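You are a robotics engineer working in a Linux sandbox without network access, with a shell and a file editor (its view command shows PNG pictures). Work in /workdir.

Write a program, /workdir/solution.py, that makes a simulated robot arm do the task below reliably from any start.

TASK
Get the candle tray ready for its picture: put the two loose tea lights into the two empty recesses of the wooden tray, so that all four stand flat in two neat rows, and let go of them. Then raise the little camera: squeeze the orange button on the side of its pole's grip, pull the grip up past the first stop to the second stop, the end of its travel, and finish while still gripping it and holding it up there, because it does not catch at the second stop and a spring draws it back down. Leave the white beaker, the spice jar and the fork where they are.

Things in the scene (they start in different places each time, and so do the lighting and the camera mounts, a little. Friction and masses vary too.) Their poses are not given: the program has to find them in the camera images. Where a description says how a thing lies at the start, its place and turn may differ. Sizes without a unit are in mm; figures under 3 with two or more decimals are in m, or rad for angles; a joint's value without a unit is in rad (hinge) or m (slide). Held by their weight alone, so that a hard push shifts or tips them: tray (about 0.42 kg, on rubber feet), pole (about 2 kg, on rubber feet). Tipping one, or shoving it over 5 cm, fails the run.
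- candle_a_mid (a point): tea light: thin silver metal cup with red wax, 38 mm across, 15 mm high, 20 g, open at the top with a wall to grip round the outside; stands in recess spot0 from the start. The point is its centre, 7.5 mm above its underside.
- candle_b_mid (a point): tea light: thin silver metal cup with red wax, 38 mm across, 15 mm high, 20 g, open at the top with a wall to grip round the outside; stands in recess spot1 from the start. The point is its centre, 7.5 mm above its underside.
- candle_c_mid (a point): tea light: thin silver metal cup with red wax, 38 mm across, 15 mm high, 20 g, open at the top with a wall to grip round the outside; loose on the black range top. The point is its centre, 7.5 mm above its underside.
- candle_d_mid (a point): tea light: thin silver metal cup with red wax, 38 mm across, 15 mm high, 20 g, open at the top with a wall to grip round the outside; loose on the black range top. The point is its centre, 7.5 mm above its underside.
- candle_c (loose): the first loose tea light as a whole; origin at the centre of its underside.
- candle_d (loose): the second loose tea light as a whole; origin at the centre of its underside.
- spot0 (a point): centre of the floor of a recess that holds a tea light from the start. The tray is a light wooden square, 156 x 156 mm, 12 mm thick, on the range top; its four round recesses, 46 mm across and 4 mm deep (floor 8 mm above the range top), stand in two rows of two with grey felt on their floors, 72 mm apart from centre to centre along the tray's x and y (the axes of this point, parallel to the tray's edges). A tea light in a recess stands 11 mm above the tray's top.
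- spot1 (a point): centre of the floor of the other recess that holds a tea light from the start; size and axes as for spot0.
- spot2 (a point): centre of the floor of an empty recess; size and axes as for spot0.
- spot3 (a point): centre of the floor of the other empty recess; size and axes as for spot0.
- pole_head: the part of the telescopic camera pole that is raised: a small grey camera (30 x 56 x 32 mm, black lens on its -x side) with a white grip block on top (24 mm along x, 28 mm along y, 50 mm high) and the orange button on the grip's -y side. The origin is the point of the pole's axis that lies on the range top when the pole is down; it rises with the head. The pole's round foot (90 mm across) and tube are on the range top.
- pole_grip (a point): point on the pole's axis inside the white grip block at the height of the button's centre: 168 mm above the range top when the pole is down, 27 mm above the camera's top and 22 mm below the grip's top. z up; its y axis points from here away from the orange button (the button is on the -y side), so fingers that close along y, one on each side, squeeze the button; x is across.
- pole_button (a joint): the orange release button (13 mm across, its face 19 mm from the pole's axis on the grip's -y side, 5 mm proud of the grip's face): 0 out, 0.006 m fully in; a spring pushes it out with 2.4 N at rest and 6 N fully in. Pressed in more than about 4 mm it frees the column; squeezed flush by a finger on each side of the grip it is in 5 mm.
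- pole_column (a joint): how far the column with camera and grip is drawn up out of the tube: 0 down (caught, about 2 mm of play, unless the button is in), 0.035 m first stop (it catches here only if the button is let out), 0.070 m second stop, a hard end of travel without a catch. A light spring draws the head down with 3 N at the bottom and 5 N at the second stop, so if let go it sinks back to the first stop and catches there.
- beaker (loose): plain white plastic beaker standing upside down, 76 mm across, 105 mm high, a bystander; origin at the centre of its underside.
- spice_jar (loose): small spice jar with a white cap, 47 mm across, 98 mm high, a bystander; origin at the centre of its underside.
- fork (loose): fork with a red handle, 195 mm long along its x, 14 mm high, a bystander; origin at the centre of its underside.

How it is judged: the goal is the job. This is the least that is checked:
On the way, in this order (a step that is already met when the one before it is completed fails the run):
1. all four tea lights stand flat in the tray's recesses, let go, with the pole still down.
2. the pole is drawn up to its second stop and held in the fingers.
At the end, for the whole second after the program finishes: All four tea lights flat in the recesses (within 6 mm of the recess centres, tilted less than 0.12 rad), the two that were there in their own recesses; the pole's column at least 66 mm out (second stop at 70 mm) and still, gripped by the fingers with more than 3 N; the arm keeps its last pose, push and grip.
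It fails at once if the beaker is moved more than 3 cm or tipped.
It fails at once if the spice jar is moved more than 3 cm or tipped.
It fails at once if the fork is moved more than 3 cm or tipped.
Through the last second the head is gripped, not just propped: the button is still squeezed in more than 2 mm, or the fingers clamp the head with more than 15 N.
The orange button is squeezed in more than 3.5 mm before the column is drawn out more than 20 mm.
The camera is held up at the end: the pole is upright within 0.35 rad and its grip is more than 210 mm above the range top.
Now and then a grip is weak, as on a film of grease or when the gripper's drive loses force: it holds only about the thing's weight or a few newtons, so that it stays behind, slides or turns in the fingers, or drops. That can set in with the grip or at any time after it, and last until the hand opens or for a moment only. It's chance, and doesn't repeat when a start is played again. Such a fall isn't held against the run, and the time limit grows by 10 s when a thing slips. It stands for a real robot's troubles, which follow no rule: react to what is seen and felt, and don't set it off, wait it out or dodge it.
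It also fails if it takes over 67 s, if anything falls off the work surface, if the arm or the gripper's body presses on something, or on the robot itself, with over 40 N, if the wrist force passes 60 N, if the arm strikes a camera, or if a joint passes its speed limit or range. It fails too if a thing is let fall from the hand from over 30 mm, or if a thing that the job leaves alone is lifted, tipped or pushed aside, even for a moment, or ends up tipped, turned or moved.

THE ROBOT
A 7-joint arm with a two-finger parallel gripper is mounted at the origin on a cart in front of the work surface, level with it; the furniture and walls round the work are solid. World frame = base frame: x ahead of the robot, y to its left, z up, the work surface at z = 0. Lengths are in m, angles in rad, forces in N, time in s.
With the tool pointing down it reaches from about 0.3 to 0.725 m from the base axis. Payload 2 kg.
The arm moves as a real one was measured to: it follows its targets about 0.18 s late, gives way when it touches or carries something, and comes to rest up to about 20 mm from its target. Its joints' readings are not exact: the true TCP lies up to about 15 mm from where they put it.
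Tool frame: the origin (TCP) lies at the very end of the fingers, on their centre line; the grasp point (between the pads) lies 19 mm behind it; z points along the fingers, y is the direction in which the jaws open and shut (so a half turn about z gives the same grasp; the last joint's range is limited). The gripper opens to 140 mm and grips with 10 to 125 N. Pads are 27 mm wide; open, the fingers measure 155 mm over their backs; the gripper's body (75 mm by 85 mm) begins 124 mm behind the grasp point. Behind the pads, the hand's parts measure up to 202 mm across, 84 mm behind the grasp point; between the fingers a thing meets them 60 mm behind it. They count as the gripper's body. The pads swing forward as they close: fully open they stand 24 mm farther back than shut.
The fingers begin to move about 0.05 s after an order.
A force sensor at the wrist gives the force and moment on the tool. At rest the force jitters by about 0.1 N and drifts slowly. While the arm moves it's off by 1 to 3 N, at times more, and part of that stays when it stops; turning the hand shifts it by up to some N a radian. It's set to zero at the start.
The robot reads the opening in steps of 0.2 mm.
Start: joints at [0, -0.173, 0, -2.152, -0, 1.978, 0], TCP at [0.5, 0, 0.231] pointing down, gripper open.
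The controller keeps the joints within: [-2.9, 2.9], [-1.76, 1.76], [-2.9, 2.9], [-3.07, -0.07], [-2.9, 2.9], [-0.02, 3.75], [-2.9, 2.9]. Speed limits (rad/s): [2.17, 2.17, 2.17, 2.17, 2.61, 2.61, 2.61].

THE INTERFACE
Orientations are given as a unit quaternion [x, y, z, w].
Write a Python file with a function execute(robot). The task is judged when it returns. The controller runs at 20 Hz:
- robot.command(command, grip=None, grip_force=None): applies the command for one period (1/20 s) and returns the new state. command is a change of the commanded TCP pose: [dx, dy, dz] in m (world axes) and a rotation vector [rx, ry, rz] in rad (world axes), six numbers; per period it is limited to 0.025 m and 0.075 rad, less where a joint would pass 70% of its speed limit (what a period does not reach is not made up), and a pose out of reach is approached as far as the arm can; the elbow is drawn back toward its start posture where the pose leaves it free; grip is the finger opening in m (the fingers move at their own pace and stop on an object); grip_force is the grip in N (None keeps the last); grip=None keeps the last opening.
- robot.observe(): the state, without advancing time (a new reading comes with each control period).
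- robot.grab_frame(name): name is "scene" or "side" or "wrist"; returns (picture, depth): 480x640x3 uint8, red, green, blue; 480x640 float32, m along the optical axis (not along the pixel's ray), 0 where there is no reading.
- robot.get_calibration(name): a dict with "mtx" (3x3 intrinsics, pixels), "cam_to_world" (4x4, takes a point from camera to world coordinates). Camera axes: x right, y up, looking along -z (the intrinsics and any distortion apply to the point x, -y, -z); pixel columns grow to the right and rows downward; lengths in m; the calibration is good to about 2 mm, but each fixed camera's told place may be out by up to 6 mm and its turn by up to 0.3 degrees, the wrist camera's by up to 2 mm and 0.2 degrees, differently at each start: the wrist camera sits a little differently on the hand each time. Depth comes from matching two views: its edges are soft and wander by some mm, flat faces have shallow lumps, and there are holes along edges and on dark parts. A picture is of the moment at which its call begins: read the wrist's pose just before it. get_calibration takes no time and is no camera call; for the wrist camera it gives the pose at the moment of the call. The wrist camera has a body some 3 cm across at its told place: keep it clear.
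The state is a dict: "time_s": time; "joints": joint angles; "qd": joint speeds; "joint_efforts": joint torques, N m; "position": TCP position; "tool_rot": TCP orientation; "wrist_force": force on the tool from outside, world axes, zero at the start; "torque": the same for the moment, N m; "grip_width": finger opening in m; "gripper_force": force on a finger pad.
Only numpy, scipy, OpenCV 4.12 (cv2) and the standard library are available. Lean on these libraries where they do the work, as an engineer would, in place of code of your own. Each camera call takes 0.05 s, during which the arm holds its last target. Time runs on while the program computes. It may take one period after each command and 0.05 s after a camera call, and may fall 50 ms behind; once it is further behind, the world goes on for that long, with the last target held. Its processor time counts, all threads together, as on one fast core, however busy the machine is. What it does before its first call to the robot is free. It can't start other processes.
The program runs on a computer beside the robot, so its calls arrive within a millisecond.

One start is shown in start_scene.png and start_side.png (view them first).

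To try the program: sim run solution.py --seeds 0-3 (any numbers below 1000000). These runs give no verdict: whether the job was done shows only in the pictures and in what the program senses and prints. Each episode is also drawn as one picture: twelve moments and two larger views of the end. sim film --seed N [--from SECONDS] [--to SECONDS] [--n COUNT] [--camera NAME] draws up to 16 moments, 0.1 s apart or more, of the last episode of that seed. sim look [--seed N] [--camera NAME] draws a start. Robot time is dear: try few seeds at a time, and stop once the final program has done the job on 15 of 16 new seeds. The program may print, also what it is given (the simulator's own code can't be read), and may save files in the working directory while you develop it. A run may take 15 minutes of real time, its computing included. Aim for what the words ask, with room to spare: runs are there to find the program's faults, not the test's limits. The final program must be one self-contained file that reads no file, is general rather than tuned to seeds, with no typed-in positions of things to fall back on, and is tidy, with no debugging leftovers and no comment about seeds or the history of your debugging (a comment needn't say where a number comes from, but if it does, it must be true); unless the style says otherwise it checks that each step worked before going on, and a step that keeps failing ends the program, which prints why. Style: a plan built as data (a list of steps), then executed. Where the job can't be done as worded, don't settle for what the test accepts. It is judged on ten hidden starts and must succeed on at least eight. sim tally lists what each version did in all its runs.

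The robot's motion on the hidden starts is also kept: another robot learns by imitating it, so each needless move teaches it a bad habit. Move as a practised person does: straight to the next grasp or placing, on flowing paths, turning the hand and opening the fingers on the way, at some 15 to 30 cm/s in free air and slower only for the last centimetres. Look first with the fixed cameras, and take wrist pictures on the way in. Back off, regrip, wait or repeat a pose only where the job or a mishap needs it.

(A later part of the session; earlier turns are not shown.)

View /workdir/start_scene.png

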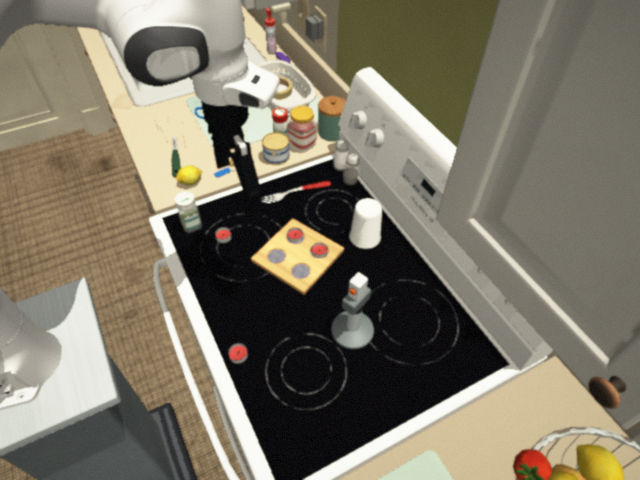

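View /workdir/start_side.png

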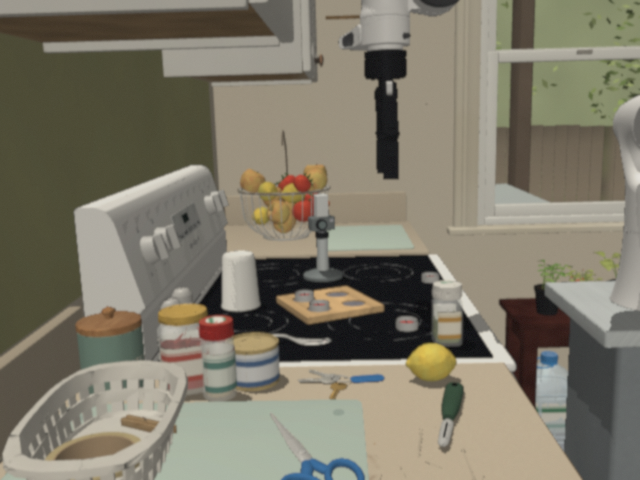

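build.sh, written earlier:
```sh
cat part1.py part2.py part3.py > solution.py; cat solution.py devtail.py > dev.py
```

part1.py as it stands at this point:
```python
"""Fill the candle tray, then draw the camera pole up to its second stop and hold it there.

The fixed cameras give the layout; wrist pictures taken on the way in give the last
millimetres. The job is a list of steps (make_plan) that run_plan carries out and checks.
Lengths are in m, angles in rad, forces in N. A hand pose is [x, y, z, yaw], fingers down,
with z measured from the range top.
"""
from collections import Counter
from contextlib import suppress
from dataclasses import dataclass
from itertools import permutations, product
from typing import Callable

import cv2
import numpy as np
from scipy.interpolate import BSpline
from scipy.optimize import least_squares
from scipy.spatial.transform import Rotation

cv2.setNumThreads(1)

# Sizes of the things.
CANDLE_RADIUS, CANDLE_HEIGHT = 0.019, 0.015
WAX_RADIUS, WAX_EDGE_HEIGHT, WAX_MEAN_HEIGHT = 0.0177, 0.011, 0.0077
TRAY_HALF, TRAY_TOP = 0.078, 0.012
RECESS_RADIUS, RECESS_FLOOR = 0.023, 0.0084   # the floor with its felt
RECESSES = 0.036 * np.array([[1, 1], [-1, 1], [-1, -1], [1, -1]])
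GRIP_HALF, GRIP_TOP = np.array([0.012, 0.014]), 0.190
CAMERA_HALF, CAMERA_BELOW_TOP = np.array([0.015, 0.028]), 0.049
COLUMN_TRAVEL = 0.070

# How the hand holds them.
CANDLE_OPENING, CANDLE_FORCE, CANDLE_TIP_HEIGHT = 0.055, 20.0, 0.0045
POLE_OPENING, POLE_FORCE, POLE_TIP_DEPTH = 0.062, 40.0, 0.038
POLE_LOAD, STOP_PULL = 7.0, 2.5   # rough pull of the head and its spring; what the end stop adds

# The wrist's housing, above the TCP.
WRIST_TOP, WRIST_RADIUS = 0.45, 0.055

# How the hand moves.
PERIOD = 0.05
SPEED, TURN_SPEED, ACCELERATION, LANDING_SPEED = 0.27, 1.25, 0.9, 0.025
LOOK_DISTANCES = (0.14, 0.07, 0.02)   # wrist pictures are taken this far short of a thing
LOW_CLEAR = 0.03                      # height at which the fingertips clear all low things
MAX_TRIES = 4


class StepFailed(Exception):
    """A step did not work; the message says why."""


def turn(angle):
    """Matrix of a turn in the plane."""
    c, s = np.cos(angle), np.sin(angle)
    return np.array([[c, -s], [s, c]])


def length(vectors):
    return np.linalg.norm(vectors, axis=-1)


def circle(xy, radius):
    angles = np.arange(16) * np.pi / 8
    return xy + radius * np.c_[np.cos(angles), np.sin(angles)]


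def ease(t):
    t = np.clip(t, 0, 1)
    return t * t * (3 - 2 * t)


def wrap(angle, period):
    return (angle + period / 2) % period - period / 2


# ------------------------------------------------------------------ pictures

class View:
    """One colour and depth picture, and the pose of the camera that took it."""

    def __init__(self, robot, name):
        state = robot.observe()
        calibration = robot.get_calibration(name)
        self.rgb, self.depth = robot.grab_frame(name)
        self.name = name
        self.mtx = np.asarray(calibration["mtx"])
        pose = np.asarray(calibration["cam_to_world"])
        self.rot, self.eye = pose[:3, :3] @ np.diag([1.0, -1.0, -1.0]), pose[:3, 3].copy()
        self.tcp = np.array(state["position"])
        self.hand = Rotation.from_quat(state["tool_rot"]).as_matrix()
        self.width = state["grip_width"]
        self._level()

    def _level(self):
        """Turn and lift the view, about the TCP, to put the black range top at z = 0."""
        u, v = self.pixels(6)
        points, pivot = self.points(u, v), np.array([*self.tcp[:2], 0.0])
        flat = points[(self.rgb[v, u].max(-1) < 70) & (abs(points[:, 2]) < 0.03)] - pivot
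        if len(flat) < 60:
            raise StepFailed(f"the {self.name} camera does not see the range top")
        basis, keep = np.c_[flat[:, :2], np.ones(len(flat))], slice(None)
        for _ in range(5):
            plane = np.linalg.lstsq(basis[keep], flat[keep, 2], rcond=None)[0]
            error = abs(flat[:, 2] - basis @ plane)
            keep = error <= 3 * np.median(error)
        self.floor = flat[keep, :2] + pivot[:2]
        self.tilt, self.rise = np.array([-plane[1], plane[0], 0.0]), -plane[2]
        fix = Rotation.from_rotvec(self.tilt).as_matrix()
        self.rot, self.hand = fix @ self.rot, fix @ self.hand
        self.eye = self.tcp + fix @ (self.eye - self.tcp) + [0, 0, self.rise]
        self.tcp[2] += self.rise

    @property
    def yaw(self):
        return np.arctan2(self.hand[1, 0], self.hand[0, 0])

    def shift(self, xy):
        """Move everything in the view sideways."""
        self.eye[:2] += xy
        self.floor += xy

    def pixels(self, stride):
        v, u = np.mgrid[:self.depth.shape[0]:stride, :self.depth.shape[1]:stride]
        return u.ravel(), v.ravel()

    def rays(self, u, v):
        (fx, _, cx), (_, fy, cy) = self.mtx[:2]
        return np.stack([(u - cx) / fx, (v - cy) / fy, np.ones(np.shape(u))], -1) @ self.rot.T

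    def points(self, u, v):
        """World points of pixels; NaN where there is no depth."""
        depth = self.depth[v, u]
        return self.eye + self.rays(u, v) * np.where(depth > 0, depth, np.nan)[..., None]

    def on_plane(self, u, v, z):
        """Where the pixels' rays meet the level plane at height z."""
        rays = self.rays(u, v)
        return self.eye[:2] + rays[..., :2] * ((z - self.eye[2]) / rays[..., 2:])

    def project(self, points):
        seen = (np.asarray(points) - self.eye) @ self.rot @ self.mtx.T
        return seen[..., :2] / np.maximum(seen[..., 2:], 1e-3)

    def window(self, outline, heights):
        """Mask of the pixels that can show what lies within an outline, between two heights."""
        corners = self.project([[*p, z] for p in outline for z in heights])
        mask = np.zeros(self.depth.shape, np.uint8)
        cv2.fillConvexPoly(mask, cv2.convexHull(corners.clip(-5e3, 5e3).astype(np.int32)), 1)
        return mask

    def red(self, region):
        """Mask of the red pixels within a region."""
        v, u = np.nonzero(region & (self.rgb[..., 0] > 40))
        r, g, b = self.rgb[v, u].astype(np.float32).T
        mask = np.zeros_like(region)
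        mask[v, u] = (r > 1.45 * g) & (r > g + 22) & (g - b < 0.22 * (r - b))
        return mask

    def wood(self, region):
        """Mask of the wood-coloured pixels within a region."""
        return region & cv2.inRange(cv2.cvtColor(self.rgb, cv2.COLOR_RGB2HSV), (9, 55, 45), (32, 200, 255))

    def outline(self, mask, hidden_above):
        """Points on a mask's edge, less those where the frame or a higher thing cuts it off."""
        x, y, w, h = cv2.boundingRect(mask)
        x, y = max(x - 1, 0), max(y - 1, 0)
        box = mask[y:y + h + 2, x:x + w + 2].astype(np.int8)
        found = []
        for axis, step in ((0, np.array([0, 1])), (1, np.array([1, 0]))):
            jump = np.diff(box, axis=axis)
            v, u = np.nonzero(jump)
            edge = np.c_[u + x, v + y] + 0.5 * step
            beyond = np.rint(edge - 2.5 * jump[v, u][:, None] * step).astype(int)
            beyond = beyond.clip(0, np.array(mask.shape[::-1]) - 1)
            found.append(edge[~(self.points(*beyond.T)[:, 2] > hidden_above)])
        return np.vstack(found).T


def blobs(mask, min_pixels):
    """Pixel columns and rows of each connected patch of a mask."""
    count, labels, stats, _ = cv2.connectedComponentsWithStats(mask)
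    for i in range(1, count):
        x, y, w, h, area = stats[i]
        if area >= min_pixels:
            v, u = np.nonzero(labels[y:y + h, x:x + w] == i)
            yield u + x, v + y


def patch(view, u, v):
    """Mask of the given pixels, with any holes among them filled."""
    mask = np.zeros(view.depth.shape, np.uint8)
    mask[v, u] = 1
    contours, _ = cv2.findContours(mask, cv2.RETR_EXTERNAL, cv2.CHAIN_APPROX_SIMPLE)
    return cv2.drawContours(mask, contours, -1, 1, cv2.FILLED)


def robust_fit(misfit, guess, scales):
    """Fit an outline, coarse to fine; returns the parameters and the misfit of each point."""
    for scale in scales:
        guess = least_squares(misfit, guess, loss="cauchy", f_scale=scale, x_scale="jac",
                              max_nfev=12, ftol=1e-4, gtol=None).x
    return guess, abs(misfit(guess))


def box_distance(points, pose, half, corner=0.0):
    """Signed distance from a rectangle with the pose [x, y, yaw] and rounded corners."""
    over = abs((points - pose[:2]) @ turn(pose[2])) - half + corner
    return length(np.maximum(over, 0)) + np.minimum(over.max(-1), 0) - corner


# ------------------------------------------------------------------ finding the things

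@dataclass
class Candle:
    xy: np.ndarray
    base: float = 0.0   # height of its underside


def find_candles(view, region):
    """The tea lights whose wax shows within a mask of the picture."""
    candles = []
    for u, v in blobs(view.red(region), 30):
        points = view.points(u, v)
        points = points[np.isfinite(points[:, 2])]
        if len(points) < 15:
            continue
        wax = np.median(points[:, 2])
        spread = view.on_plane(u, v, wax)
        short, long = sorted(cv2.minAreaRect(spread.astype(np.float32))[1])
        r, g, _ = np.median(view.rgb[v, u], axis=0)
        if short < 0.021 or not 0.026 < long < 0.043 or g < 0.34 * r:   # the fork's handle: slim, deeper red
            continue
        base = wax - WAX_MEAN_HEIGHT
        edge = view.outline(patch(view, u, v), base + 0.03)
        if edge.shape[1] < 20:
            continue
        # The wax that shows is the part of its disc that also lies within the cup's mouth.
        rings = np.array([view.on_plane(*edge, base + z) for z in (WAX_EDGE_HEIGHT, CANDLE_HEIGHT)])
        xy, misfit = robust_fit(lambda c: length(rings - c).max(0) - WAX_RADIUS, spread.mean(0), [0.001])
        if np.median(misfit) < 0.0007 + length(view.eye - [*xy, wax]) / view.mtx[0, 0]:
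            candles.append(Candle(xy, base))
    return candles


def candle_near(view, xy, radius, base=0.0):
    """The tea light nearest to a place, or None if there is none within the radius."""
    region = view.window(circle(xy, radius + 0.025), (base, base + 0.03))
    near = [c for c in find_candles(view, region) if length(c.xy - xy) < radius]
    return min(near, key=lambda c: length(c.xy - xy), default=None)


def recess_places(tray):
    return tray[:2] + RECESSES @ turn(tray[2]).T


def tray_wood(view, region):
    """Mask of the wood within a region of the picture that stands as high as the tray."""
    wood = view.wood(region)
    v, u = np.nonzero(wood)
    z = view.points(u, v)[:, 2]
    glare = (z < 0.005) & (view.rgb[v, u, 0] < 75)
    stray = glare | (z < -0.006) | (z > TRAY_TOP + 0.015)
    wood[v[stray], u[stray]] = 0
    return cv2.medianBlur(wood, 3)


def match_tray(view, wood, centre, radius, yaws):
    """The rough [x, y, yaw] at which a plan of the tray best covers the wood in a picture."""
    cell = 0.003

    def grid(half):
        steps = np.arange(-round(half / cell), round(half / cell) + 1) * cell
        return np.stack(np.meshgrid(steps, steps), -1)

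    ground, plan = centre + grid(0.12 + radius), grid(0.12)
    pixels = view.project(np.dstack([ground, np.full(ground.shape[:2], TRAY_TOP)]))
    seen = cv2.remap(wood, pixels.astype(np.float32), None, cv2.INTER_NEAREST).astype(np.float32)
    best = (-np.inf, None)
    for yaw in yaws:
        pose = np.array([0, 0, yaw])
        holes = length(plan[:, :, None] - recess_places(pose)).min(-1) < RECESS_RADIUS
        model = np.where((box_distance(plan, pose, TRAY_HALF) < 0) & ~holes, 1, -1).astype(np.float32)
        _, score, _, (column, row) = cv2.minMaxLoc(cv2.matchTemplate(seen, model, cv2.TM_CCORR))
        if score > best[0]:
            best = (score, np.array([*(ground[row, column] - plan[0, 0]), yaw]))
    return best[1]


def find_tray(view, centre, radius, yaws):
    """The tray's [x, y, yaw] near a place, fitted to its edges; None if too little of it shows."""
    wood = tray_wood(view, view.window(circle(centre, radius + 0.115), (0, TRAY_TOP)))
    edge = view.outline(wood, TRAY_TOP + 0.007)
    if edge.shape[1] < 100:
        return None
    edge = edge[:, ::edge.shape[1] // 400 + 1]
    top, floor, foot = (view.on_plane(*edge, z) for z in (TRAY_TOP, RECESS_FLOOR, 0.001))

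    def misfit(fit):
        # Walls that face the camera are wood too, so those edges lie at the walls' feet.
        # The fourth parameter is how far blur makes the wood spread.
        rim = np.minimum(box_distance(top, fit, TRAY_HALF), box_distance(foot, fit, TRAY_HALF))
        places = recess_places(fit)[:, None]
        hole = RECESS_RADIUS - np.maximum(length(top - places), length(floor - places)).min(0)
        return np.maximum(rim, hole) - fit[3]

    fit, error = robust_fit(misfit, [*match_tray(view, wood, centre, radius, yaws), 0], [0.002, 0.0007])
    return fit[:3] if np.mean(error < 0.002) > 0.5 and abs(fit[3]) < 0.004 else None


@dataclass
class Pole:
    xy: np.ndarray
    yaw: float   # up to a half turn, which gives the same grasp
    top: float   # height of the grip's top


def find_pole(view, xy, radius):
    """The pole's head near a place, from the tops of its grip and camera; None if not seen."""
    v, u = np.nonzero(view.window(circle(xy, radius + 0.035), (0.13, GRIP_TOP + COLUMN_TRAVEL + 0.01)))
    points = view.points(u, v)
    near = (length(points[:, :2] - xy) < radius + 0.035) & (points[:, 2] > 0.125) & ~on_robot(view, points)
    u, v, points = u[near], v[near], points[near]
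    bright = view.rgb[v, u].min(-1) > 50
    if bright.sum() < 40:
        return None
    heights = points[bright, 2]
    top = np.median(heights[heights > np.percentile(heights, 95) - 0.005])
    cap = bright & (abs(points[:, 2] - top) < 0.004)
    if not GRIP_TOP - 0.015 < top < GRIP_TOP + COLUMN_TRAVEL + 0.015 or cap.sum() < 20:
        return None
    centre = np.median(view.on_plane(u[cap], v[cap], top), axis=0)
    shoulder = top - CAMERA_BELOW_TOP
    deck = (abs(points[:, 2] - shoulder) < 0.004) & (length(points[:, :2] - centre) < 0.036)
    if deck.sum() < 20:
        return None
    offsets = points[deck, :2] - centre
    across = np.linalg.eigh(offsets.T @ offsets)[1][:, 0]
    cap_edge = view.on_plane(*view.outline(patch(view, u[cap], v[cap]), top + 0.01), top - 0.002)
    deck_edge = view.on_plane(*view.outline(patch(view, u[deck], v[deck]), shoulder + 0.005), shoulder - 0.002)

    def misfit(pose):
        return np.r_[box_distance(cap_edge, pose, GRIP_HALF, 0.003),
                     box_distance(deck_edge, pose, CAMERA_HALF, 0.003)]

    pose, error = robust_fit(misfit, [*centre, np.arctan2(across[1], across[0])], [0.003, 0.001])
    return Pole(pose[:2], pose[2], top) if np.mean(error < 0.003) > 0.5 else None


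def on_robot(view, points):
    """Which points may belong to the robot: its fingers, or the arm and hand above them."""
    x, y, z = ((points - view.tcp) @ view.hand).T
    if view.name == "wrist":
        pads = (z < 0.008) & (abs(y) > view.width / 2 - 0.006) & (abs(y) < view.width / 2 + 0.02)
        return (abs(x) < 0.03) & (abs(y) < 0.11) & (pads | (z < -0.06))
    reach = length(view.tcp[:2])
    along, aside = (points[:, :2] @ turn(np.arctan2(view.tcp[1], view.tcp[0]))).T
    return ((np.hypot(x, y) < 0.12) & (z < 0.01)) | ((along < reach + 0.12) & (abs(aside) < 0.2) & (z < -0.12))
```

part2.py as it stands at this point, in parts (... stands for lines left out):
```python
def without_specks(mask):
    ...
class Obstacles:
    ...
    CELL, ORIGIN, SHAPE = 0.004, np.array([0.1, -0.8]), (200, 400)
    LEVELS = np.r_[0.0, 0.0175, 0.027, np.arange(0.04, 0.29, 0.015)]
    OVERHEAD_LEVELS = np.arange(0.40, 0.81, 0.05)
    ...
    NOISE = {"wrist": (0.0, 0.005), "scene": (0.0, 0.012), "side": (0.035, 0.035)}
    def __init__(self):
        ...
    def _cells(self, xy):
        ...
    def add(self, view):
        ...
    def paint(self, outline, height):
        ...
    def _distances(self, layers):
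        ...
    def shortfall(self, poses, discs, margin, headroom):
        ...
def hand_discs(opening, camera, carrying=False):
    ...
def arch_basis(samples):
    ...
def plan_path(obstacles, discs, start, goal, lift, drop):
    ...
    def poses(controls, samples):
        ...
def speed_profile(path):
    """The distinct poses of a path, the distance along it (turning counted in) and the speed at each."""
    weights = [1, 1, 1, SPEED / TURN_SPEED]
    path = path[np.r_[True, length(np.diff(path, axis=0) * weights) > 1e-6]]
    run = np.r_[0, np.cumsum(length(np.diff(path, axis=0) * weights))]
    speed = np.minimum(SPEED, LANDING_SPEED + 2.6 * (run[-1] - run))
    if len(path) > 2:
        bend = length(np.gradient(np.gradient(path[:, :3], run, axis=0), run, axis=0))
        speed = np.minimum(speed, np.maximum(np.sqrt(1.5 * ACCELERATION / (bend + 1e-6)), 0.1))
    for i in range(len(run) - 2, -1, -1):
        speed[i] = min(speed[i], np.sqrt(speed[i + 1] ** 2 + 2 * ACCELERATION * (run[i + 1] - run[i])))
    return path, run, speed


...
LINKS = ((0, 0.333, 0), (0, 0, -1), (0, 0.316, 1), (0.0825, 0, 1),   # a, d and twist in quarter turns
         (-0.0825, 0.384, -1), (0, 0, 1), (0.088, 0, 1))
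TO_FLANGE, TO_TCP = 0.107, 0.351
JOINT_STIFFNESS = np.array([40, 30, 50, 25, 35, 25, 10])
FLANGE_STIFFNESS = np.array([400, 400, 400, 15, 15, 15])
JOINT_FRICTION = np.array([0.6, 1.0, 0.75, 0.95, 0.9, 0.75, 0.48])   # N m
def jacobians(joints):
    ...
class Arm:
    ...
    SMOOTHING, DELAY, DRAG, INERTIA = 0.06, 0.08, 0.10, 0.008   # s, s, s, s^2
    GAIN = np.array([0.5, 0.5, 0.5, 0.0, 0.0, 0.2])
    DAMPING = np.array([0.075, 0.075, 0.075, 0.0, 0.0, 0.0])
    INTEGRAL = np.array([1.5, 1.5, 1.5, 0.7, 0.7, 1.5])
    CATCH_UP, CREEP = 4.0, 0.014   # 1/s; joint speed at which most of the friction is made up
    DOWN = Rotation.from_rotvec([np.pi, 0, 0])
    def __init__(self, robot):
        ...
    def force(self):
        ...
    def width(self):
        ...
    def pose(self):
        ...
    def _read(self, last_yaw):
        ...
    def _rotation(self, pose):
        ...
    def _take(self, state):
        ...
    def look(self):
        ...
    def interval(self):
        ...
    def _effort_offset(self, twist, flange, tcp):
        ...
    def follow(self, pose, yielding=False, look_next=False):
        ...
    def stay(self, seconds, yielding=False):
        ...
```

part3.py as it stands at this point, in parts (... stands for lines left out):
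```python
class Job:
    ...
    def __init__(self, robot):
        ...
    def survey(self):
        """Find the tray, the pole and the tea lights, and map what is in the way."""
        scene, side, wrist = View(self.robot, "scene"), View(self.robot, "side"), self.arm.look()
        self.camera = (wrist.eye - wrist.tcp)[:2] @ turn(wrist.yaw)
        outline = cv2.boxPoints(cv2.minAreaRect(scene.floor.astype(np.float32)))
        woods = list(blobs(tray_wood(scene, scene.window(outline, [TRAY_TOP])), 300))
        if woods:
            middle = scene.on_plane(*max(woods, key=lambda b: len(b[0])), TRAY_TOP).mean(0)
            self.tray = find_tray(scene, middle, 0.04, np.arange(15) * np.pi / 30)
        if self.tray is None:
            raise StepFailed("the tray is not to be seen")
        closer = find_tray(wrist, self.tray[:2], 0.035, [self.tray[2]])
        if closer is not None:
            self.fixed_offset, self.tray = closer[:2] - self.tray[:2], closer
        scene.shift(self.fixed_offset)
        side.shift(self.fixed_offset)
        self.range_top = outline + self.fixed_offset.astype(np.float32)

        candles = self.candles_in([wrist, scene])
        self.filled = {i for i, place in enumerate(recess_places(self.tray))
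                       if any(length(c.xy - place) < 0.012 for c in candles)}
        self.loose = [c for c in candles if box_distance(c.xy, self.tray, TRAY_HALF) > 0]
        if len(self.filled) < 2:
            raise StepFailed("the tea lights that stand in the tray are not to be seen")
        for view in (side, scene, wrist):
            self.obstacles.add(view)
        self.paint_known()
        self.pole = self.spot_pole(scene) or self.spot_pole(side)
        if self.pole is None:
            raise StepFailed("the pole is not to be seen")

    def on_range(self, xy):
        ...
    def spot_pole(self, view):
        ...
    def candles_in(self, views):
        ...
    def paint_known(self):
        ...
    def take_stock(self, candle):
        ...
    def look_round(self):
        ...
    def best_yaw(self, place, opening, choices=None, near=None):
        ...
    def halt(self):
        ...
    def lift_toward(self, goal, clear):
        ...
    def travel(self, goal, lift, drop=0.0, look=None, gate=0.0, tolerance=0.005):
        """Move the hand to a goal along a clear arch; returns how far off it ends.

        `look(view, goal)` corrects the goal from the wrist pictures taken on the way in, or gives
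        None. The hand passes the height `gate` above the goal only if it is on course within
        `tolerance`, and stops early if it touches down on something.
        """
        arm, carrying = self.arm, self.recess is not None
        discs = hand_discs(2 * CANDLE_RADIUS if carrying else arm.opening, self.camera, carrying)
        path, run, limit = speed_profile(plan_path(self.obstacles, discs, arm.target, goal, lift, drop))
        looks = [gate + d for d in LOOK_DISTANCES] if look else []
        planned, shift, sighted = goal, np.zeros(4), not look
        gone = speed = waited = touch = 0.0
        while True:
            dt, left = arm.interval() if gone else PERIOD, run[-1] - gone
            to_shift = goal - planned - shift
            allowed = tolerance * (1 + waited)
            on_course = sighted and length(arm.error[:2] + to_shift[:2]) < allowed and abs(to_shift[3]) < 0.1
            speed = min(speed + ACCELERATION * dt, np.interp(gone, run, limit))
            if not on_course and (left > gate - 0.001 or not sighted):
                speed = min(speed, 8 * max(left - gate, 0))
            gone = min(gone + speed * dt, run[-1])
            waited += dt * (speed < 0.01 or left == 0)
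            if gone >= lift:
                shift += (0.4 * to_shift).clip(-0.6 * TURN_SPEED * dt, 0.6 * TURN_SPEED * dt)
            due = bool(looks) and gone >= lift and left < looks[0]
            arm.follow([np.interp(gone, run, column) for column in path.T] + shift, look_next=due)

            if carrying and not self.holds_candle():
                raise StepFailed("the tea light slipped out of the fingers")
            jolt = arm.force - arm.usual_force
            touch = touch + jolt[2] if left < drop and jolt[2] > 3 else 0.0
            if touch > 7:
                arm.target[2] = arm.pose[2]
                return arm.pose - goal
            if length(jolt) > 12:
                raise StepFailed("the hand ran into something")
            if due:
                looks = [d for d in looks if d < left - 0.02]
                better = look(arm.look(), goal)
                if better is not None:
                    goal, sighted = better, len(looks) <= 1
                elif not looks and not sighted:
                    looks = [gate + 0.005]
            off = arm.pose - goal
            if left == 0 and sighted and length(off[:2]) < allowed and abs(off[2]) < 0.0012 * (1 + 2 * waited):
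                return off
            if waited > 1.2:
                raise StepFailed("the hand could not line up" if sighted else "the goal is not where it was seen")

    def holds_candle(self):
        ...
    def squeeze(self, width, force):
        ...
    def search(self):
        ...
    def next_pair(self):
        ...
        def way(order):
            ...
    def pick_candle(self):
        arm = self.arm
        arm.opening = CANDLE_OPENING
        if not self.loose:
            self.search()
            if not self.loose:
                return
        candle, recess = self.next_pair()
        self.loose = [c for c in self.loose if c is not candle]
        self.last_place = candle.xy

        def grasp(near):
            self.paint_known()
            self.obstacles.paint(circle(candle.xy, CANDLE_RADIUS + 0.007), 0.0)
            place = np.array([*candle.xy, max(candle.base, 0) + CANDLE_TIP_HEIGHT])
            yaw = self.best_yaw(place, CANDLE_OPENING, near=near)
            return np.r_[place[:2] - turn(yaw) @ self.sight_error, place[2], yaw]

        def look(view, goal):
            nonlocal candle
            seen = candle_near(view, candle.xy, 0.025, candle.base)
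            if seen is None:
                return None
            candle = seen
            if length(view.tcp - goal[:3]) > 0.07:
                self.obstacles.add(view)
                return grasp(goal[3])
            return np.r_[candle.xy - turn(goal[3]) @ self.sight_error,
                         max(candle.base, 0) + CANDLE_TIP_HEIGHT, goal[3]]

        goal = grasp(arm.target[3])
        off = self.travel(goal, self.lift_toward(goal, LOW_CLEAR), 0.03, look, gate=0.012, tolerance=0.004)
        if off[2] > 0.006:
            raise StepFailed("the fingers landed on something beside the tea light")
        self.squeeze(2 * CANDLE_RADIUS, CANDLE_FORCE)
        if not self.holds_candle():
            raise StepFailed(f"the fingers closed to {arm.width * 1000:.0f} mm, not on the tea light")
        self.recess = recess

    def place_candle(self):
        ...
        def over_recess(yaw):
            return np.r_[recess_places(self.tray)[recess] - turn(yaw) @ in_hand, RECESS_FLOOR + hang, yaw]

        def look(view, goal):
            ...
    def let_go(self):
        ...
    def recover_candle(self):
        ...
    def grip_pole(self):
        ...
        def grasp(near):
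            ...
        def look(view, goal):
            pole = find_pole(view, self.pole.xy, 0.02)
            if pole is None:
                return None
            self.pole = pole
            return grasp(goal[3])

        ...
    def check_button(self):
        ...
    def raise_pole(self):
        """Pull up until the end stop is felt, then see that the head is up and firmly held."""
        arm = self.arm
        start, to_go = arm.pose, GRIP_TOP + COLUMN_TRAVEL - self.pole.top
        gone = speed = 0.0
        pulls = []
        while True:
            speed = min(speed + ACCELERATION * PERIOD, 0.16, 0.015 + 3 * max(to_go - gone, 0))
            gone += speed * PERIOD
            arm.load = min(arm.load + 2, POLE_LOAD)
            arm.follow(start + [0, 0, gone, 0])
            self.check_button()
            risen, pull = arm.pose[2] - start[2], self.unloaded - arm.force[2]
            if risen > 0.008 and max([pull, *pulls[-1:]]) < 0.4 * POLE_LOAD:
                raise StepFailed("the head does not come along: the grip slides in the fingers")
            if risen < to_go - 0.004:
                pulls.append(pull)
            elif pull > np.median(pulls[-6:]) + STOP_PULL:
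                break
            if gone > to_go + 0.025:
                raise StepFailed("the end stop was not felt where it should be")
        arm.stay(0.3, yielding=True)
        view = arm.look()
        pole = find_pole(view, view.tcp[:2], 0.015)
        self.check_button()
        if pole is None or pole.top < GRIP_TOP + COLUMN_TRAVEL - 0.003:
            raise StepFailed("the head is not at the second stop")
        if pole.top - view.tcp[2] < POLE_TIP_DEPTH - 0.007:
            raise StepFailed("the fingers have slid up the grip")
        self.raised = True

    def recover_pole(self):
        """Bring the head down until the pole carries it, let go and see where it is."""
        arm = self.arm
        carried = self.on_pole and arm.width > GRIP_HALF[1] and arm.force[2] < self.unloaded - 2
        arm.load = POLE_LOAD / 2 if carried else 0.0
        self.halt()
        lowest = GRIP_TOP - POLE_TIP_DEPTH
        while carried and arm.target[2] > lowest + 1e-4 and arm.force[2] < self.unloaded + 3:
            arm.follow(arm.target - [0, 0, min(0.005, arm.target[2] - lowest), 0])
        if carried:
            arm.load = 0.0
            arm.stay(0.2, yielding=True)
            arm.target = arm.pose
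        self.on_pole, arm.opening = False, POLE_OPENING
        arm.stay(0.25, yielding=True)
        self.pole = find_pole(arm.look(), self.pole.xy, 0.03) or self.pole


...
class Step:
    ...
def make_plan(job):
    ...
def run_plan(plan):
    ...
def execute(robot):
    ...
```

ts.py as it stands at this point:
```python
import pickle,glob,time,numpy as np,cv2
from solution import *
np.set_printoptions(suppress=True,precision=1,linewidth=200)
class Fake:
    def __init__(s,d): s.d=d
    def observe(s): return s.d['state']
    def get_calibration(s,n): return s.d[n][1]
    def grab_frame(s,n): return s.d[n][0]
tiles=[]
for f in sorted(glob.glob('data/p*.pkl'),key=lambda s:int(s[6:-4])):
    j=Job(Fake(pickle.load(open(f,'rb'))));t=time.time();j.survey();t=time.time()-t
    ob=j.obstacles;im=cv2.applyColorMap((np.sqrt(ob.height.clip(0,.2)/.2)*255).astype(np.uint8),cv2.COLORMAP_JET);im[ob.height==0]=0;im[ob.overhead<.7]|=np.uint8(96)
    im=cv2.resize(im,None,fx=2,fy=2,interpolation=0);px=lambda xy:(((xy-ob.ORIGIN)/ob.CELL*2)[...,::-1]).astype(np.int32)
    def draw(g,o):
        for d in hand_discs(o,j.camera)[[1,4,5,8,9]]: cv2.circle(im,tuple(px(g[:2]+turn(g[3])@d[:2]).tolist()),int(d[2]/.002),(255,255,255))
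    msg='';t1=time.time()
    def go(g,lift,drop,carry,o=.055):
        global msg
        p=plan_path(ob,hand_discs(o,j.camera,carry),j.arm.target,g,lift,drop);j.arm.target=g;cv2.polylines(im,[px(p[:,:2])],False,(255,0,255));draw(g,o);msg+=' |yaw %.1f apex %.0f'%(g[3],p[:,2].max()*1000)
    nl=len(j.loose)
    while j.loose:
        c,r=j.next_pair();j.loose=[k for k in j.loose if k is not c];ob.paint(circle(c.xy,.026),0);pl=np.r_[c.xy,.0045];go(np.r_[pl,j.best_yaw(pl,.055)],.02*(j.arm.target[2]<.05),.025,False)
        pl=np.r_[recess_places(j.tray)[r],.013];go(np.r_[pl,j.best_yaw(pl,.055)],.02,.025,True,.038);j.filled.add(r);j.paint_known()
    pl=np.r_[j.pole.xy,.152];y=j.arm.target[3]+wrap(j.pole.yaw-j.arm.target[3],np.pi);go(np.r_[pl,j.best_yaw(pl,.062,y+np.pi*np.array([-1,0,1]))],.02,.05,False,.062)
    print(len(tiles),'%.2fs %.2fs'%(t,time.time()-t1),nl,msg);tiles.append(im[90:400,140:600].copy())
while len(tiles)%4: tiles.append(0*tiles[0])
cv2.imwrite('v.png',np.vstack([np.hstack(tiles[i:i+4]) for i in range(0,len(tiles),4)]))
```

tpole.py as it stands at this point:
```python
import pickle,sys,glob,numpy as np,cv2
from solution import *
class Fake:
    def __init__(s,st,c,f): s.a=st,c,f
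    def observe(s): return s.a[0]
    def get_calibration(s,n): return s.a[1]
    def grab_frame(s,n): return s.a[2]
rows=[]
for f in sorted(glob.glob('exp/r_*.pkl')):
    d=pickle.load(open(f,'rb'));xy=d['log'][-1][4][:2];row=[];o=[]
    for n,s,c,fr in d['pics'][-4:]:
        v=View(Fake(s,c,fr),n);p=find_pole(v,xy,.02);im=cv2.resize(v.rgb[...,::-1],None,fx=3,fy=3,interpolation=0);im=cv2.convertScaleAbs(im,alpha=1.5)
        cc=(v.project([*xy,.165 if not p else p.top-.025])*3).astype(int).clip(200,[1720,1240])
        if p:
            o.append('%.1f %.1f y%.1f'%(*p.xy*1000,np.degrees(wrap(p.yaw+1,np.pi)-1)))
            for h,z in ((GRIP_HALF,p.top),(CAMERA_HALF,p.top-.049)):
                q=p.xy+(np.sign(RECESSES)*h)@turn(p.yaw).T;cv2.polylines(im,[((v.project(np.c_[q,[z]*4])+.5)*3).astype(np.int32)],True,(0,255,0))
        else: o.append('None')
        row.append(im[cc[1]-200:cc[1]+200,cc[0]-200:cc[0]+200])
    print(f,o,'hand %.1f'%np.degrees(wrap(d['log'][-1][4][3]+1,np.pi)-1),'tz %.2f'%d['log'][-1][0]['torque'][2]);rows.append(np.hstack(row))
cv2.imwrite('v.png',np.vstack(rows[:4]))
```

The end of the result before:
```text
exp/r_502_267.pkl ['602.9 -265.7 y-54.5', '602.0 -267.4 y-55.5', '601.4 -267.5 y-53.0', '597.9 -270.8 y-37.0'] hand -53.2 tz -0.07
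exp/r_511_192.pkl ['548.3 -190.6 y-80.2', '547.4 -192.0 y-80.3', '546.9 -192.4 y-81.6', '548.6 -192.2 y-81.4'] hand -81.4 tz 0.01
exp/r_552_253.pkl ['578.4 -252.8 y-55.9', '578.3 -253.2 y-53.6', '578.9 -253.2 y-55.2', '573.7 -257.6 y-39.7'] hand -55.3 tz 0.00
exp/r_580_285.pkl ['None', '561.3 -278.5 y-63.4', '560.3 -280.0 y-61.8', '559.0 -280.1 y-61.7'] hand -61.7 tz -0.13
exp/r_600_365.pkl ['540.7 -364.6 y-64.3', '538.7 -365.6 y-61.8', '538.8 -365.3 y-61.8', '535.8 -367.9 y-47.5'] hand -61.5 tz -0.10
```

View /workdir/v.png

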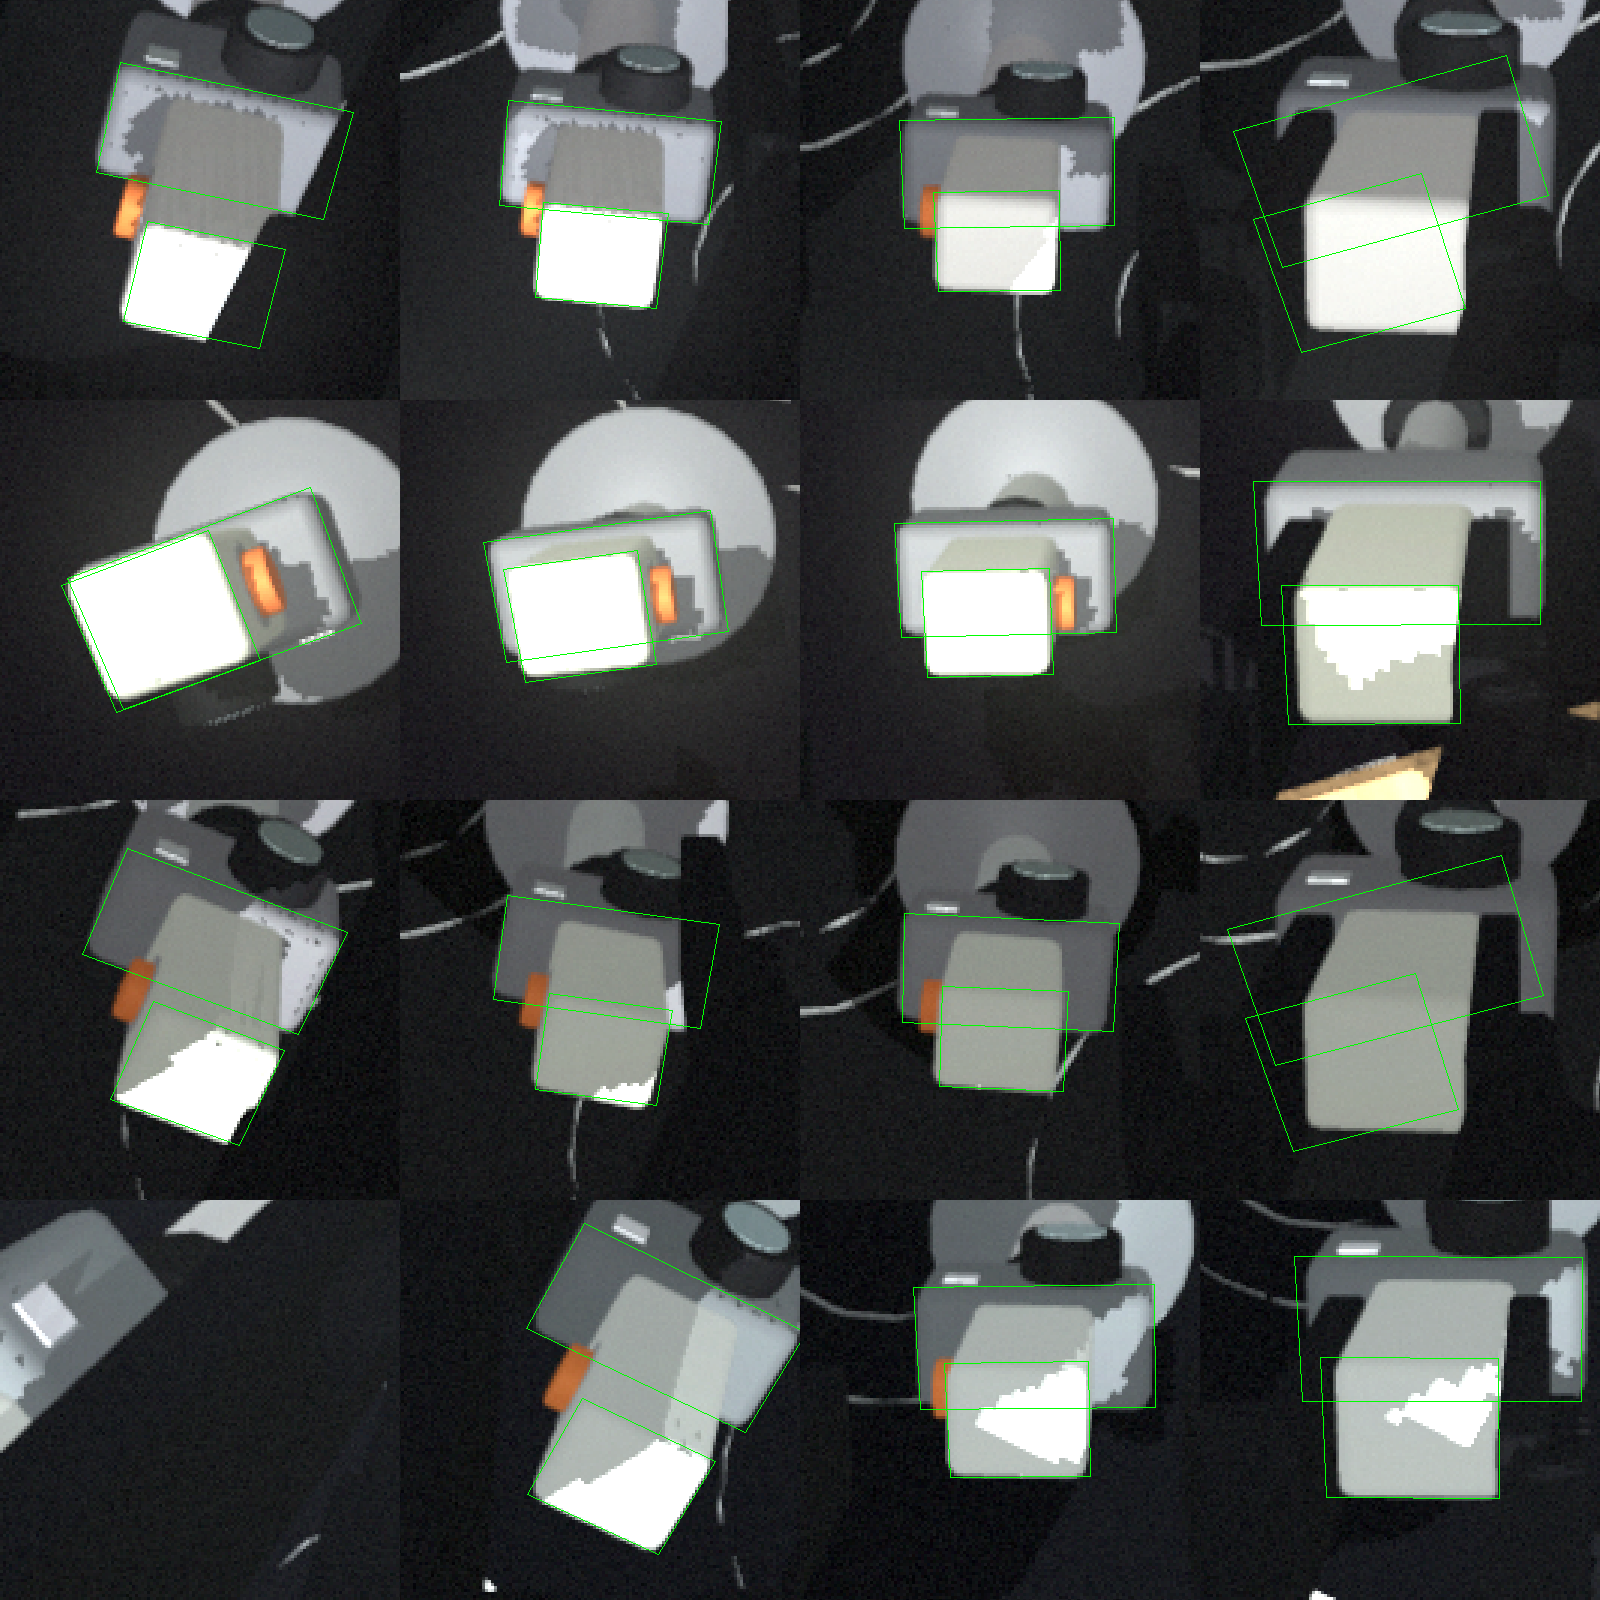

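```bash
cd /workdir; cat > ed.py <<'E'
def sub(s,a,b):
    assert s.count(a)==1,(s.count(a),a);return s.replace(a,b)
E
python3 - <<'E'
from ed import sub
s=open('part1.py').read()
a=s.index("def find_pole(");b=s.index("def on_robot(")
s=s[:a]+'''def head_pixels(view, xy, radius):
    """Columns, rows and points of what is as high as the pole's head, near a place."""
    v, u = np.nonzero(view.window(circle(xy, radius + 0.035), (0.13, GRIP_TOP + COLUMN_TRAVEL + 0.01)))
    points = view.points(u, v)
    near = (length(points[:, :2] - xy) < radius + 0.035) & (points[:, 2] > 0.125) & ~on_robot(view, points)
    return u[near], v[near], points[near]


def grip_top(view, u, v, points):
    """Height of the top of the white grip block among the head's pixels; None if not seen."""
    heights = points[view.rgb[v, u].min(-1) > 45, 2]
    if len(heights) < 40:
        return None
    top = np.median(heights[heights > np.percentile(heights, 95) - 0.005])
    return top if GRIP_TOP - 0.015 < top < GRIP_TOP + COLUMN_TRAVEL + 0.015 else None


def find_pole(view, xy, radius, yaw=None):
    """The pole's head near a place, from the tops of its grip and camera; None if not seen."""
    u, v, points = head_pixels(view, xy, radius)
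    top = grip_top(view, u, v, points)
    if top is None:
        return None
    cap = (abs(points[:, 2] - top) < 0.004) & (view.rgb[v, u].min(-1) > 45)
    centre = np.median(view.on_plane(u[cap], v[cap], top), axis=0)
    shoulder = top - CAMERA_BELOW_TOP
    deck = (abs(points[:, 2] - shoulder) < 0.004) & (length(points[:, :2] - centre) < 0.036)
    if min(cap.sum(), deck.sum()) < 20:
        return None
    if yaw is None:
        offsets = points[deck, :2] - centre
        yaw = np.arctan2(*np.linalg.eigh(offsets.T @ offsets)[1][::-1, 0])
    cap_edge = view.on_plane(*view.outline(patch(view, u[cap], v[cap]), top + 0.01), top - 0.002)
    deck_edge = view.on_plane(*view.outline(patch(view, u[deck], v[deck]), shoulder + 0.005), shoulder - 0.002)
    if min(len(cap_edge), len(deck_edge)) < 15:
        return None

    def misfit(fit):   # the fourth parameter is how far the soft depth edges spread
        return np.r_[box_distance(cap_edge, fit, GRIP_HALF, 0.003),
                     box_distance(deck_edge, fit, CAMERA_HALF, 0.004)] - fit[3]

    fit, error = robust_fit(misfit, [*centre, yaw, 0], [0.002, 0.001])
    return Pole(fit[:2], fit[2], top) if np.mean(error < 0.003) > 0.5 and abs(fit[3]) < 0.003 else None


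'''+s[b:]
open('part1.py','w').write(s)
s=open('part2.py').read()
s=sub(s,"np.sqrt(1.5 * ACCELERATION / (bend + 1e-6)), 0.1))\n","np.sqrt(ACCELERATION / (bend + 1e-6)), 0.1))\n    closing = run > max(run[-1] - 0.1, run[-1] / 2)\n    speed[closing] = np.minimum.accumulate(speed[closing])\n")
open('part2.py','w').write(s)
s=open('part3.py').read()
s=sub(s,"pole = find_pole(view, self.pole.xy, 0.02)","pole = find_pole(view, self.pole.xy, 0.02, self.pole.yaw)")
s=sub(s,"find_pole(arm.look(), self.pole.xy, 0.03)","find_pole(arm.look(), self.pole.xy, 0.03, self.pole.yaw)")
s=sub(s,"pole = find_pole(view, view.tcp[:2], 0.015)","top = grip_top(view, *head_pixels(view, view.tcp[:2], 0.0))")
s=sub(s,"if pole is None or pole.top <","if top is None or top <")
s=sub(s,"if pole.top - view.tcp[2]","if top - view.tcp[2]")
s=sub(s,"            touch = touch + jolt[2] if left < drop and jolt[2] > 3 else 0.0\n","            landing = left < drop and arm.pose[2] - goal[2] < gate + 0.01\n            touch = touch + jolt[2] if landing and jolt[2] > 3 else 0.0\n")
s=sub(s,"gate=0.012, tolerance=0.004)","gate=0.012)")
s=sub(s,"RECESS_FLOOR + hang, yaw]","RECESS_FLOOR + hang - 0.0008, yaw]")
open('part3.py','w').write(s)
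E
sh build.sh; sed -i 's/p=find_pole(v,xy,.02)/p=find_pole(v,xy,.02,d["log"][-1][4][3]+.1)/' tpole.py; python3 tpole.py; python3 - <<'E'
exec(open('ts.py').read().split("tiles=[]")[0])
for f in sorted(glob.glob('data/p*.pkl'),key=lambda s:int(s[6:-4])):
    r=Fake(pickle.load(open(f,'rb')));j=Job(r);j.survey();v=View(r,'side');v.shift(j.fixed_offset);p=j.spot_pole(v)
    print(j.pole.xy*1000,round(np.degrees(wrap(j.pole.yaw+1,np.pi)-1)),p and (p.xy*1000,round(np.degrees(wrap(p.yaw+1,np.pi)-1))),j.fixed_offset*1000)
E
```

```text
exp/r_502_267.pkl ['603.0 -265.6 y-54.5', '601.3 -267.5 y-55.7', '601.0 -267.5 y-55.0', '600.6 -265.2 y-45.0'] hand -53.2 tz -0.07
exp/r_511_192.pkl ['548.1 -191.2 y-80.2', '547.4 -192.5 y-81.5', '547.2 -193.1 y-81.8', '547.5 -193.2 y-81.4'] hand -81.4 tz 0.01
exp/r_552_253.pkl ['578.0 -252.8 y-56.0', '578.1 -253.2 y-54.1', '577.7 -253.5 y-57.2', '573.9 -257.5 y-38.9'] hand -55.3 tz 0.00
exp/r_580_285.pkl ['None', '561.0 -278.3 y-63.0', '560.1 -280.0 y-62.9', '559.8 -278.8 y-62.4'] hand -61.7 tz -0.13
exp/r_600_365.pkl ['540.5 -364.8 y-64.0', '539.0 -365.3 y-63.8', '538.7 -365.2 y-63.7', '538.4 -364.8 y-61.8'] hand -61.5 tz -0.10
[ 564.5 -285.2] -63 None [  2.7 -13.1]
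[ 551.9 -198.7] -77 None [ -1.3 -17.1]
[ 583.7 -258.3] -57 None [  1.1 -15. ]
[ 545.4 -370.3] -63 None [  2.8 -20.1]
[ 552.4 -312.6] -54 None [  0.2 -12. ]
[ 606.2 -272.3] -58 None [  4.4 -14.5]
[ 622.5 -211.4] -53 None [  1.  -17.1]
[ 494.5 -213.3] -64 None [  2.7 -18.8]
[ 537.4 -293.3] -50 None [ -4.5 -14.2]
[ 558.3 -235.3] -22 None [  4.6 -17.6]
[ 604.3 -277.6] -73 None [ -0.3 -18.9]
[ 495.5 -251.5] -76 None [ 10.  -10.7]
[ 669.  -240.2] -61 None [  0.2 -14.5]
[ 639.9 -205.2] -22 None [  1.6 -16.3]
```

```bash
cd /workdir; sed -i 's/self.spot_pole(scene) or self.spot_pole(side)/self.spot_pole(scene) or self.spot_pole(wrist)/' part3.py; sh build.sh; rm exp/r_*; sim run dev.py --seeds 6-13 | grep -v drawn; sim tally
```

```text
seed 6: ran (17.4 s, 1.0 s of it while the program computed)
  peaks (forces smoothed over 0.04 s; joint_speed as a share of its limit): {'wrist_N': 11.84, 'joint_speed': 0.37}
  printed:
    Done: four tea lights stand in the tray and the camera is held at the second stop.
    tag 590_207 end 15.96 sight [0.  0.8]
seed 7: ran (16.71 s, 0.46 s of it while the program computed)
  peaks (forces smoothed over 0.04 s; joint_speed as a share of its limit): {'wrist_N': 12.34, 'joint_speed': 0.37}
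  printed:
    Done: four tea lights stand in the tray and the camera is held at the second stop.
    tag 625_204 end 15.36 sight [ 0.  -0.4]
seed 8: ran (15.29 s, 0.29 s of it while the program computed)
  peaks (forces smoothed over 0.04 s; joint_speed as a share of its limit): {'wrist_N': 11.53, 'joint_speed': 0.43}
  printed:
    Done: four tea lights stand in the tray and the camera is held at the second stop.
    tag 553_287 end 13.99 sight [ 0.  -0.4]
seed 9: ran (15.03 s, 0.53 s of it while the program computed)
  peaks (forces smoothed over 0.04 s; joint_speed as a share of its limit): {'wrist_N': 11.19, 'joint_speed': 0.35}
  printed:
    Done: four tea lights stand in the tray and the camera is held at the second stop.
    tag 636_229 end 13.73 sight [0.  1.2]
seed 10: ran (15.09 s, 0.24 s of it while the program computed)
  peaks (forces smoothed over 0.04 s; joint_speed as a share of its limit): {'wrist_N': 12.15, 'joint_speed': 0.36}
  printed:
    Done: four tea lights stand in the tray and the camera is held at the second stop.
    tag 528_272 end 13.72 sight [ 0.  -1.1]
seed 11: ran (15.02 s, 0.17 s of it while the program computed)
  peaks (forces smoothed over 0.04 s; joint_speed as a share of its limit): {'wrist_N': 12.08, 'joint_speed': 0.3}
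  printed:
    Done: four tea lights stand in the tray and the camera is held at the second stop.
    tag 570_247 end 13.72 sight [0.  1.1]
seed 12: ran (16.17 s, 0.32 s of it while the program computed)
  peaks (forces smoothed over 0.04 s; joint_speed as a share of its limit): {'wrist_N': 12.29, 'joint_speed': 0.38}
  printed:
    Done: four tea lights stand in the tray and the camera is held at the second stop.
    tag 589_233 end 14.82 sight [0.  0.1]
seed 13: ran (15.08 s, 0.23 s of it while the program computed)
  peaks (forces smoothed over 0.04 s; joint_speed as a share of its limit): {'wrist_N': 12.16, 'joint_speed': 0.39}
  printed:
    Done: four tea lights stand in the tray and the camera is held at the second stop.
    tag 590_200 end 13.78 sight [0.  1.4]
8 run
version 1, probe.py: 2 runs, on seeds 0-1; peak wrist force 0 N, highest fall 0 mm, largest shift of a thing to be left alone 0 mm
version 2, probe.py: 12 runs, on seeds 2-13; peak wrist force 0 N, highest fall 0 mm, largest shift of a thing to be left alone 0 mm
version 3, exp1.py: 1 runs, on seeds 0; peak wrist force 2 N, highest fall 0 mm, largest shift of a thing to be left alone 0 mm
version 4, dev.py: 1 runs, on seeds 0; peak wrist force 12 N, highest fall 0 mm, largest shift of a thing to be left alone 0 mm
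version 5, dev.py: 4 runs, on seeds 1-4; peak wrist force 13 N, highest fall 0 mm, largest shift of a thing to be left alone 0 mm
version 6, dev.py: 8 runs, on seeds 6-13; peak wrist force 12 N, highest fall 0 mm, largest shift of a thing to be left alone 0 mm
The program as it stands hasn't run.
```

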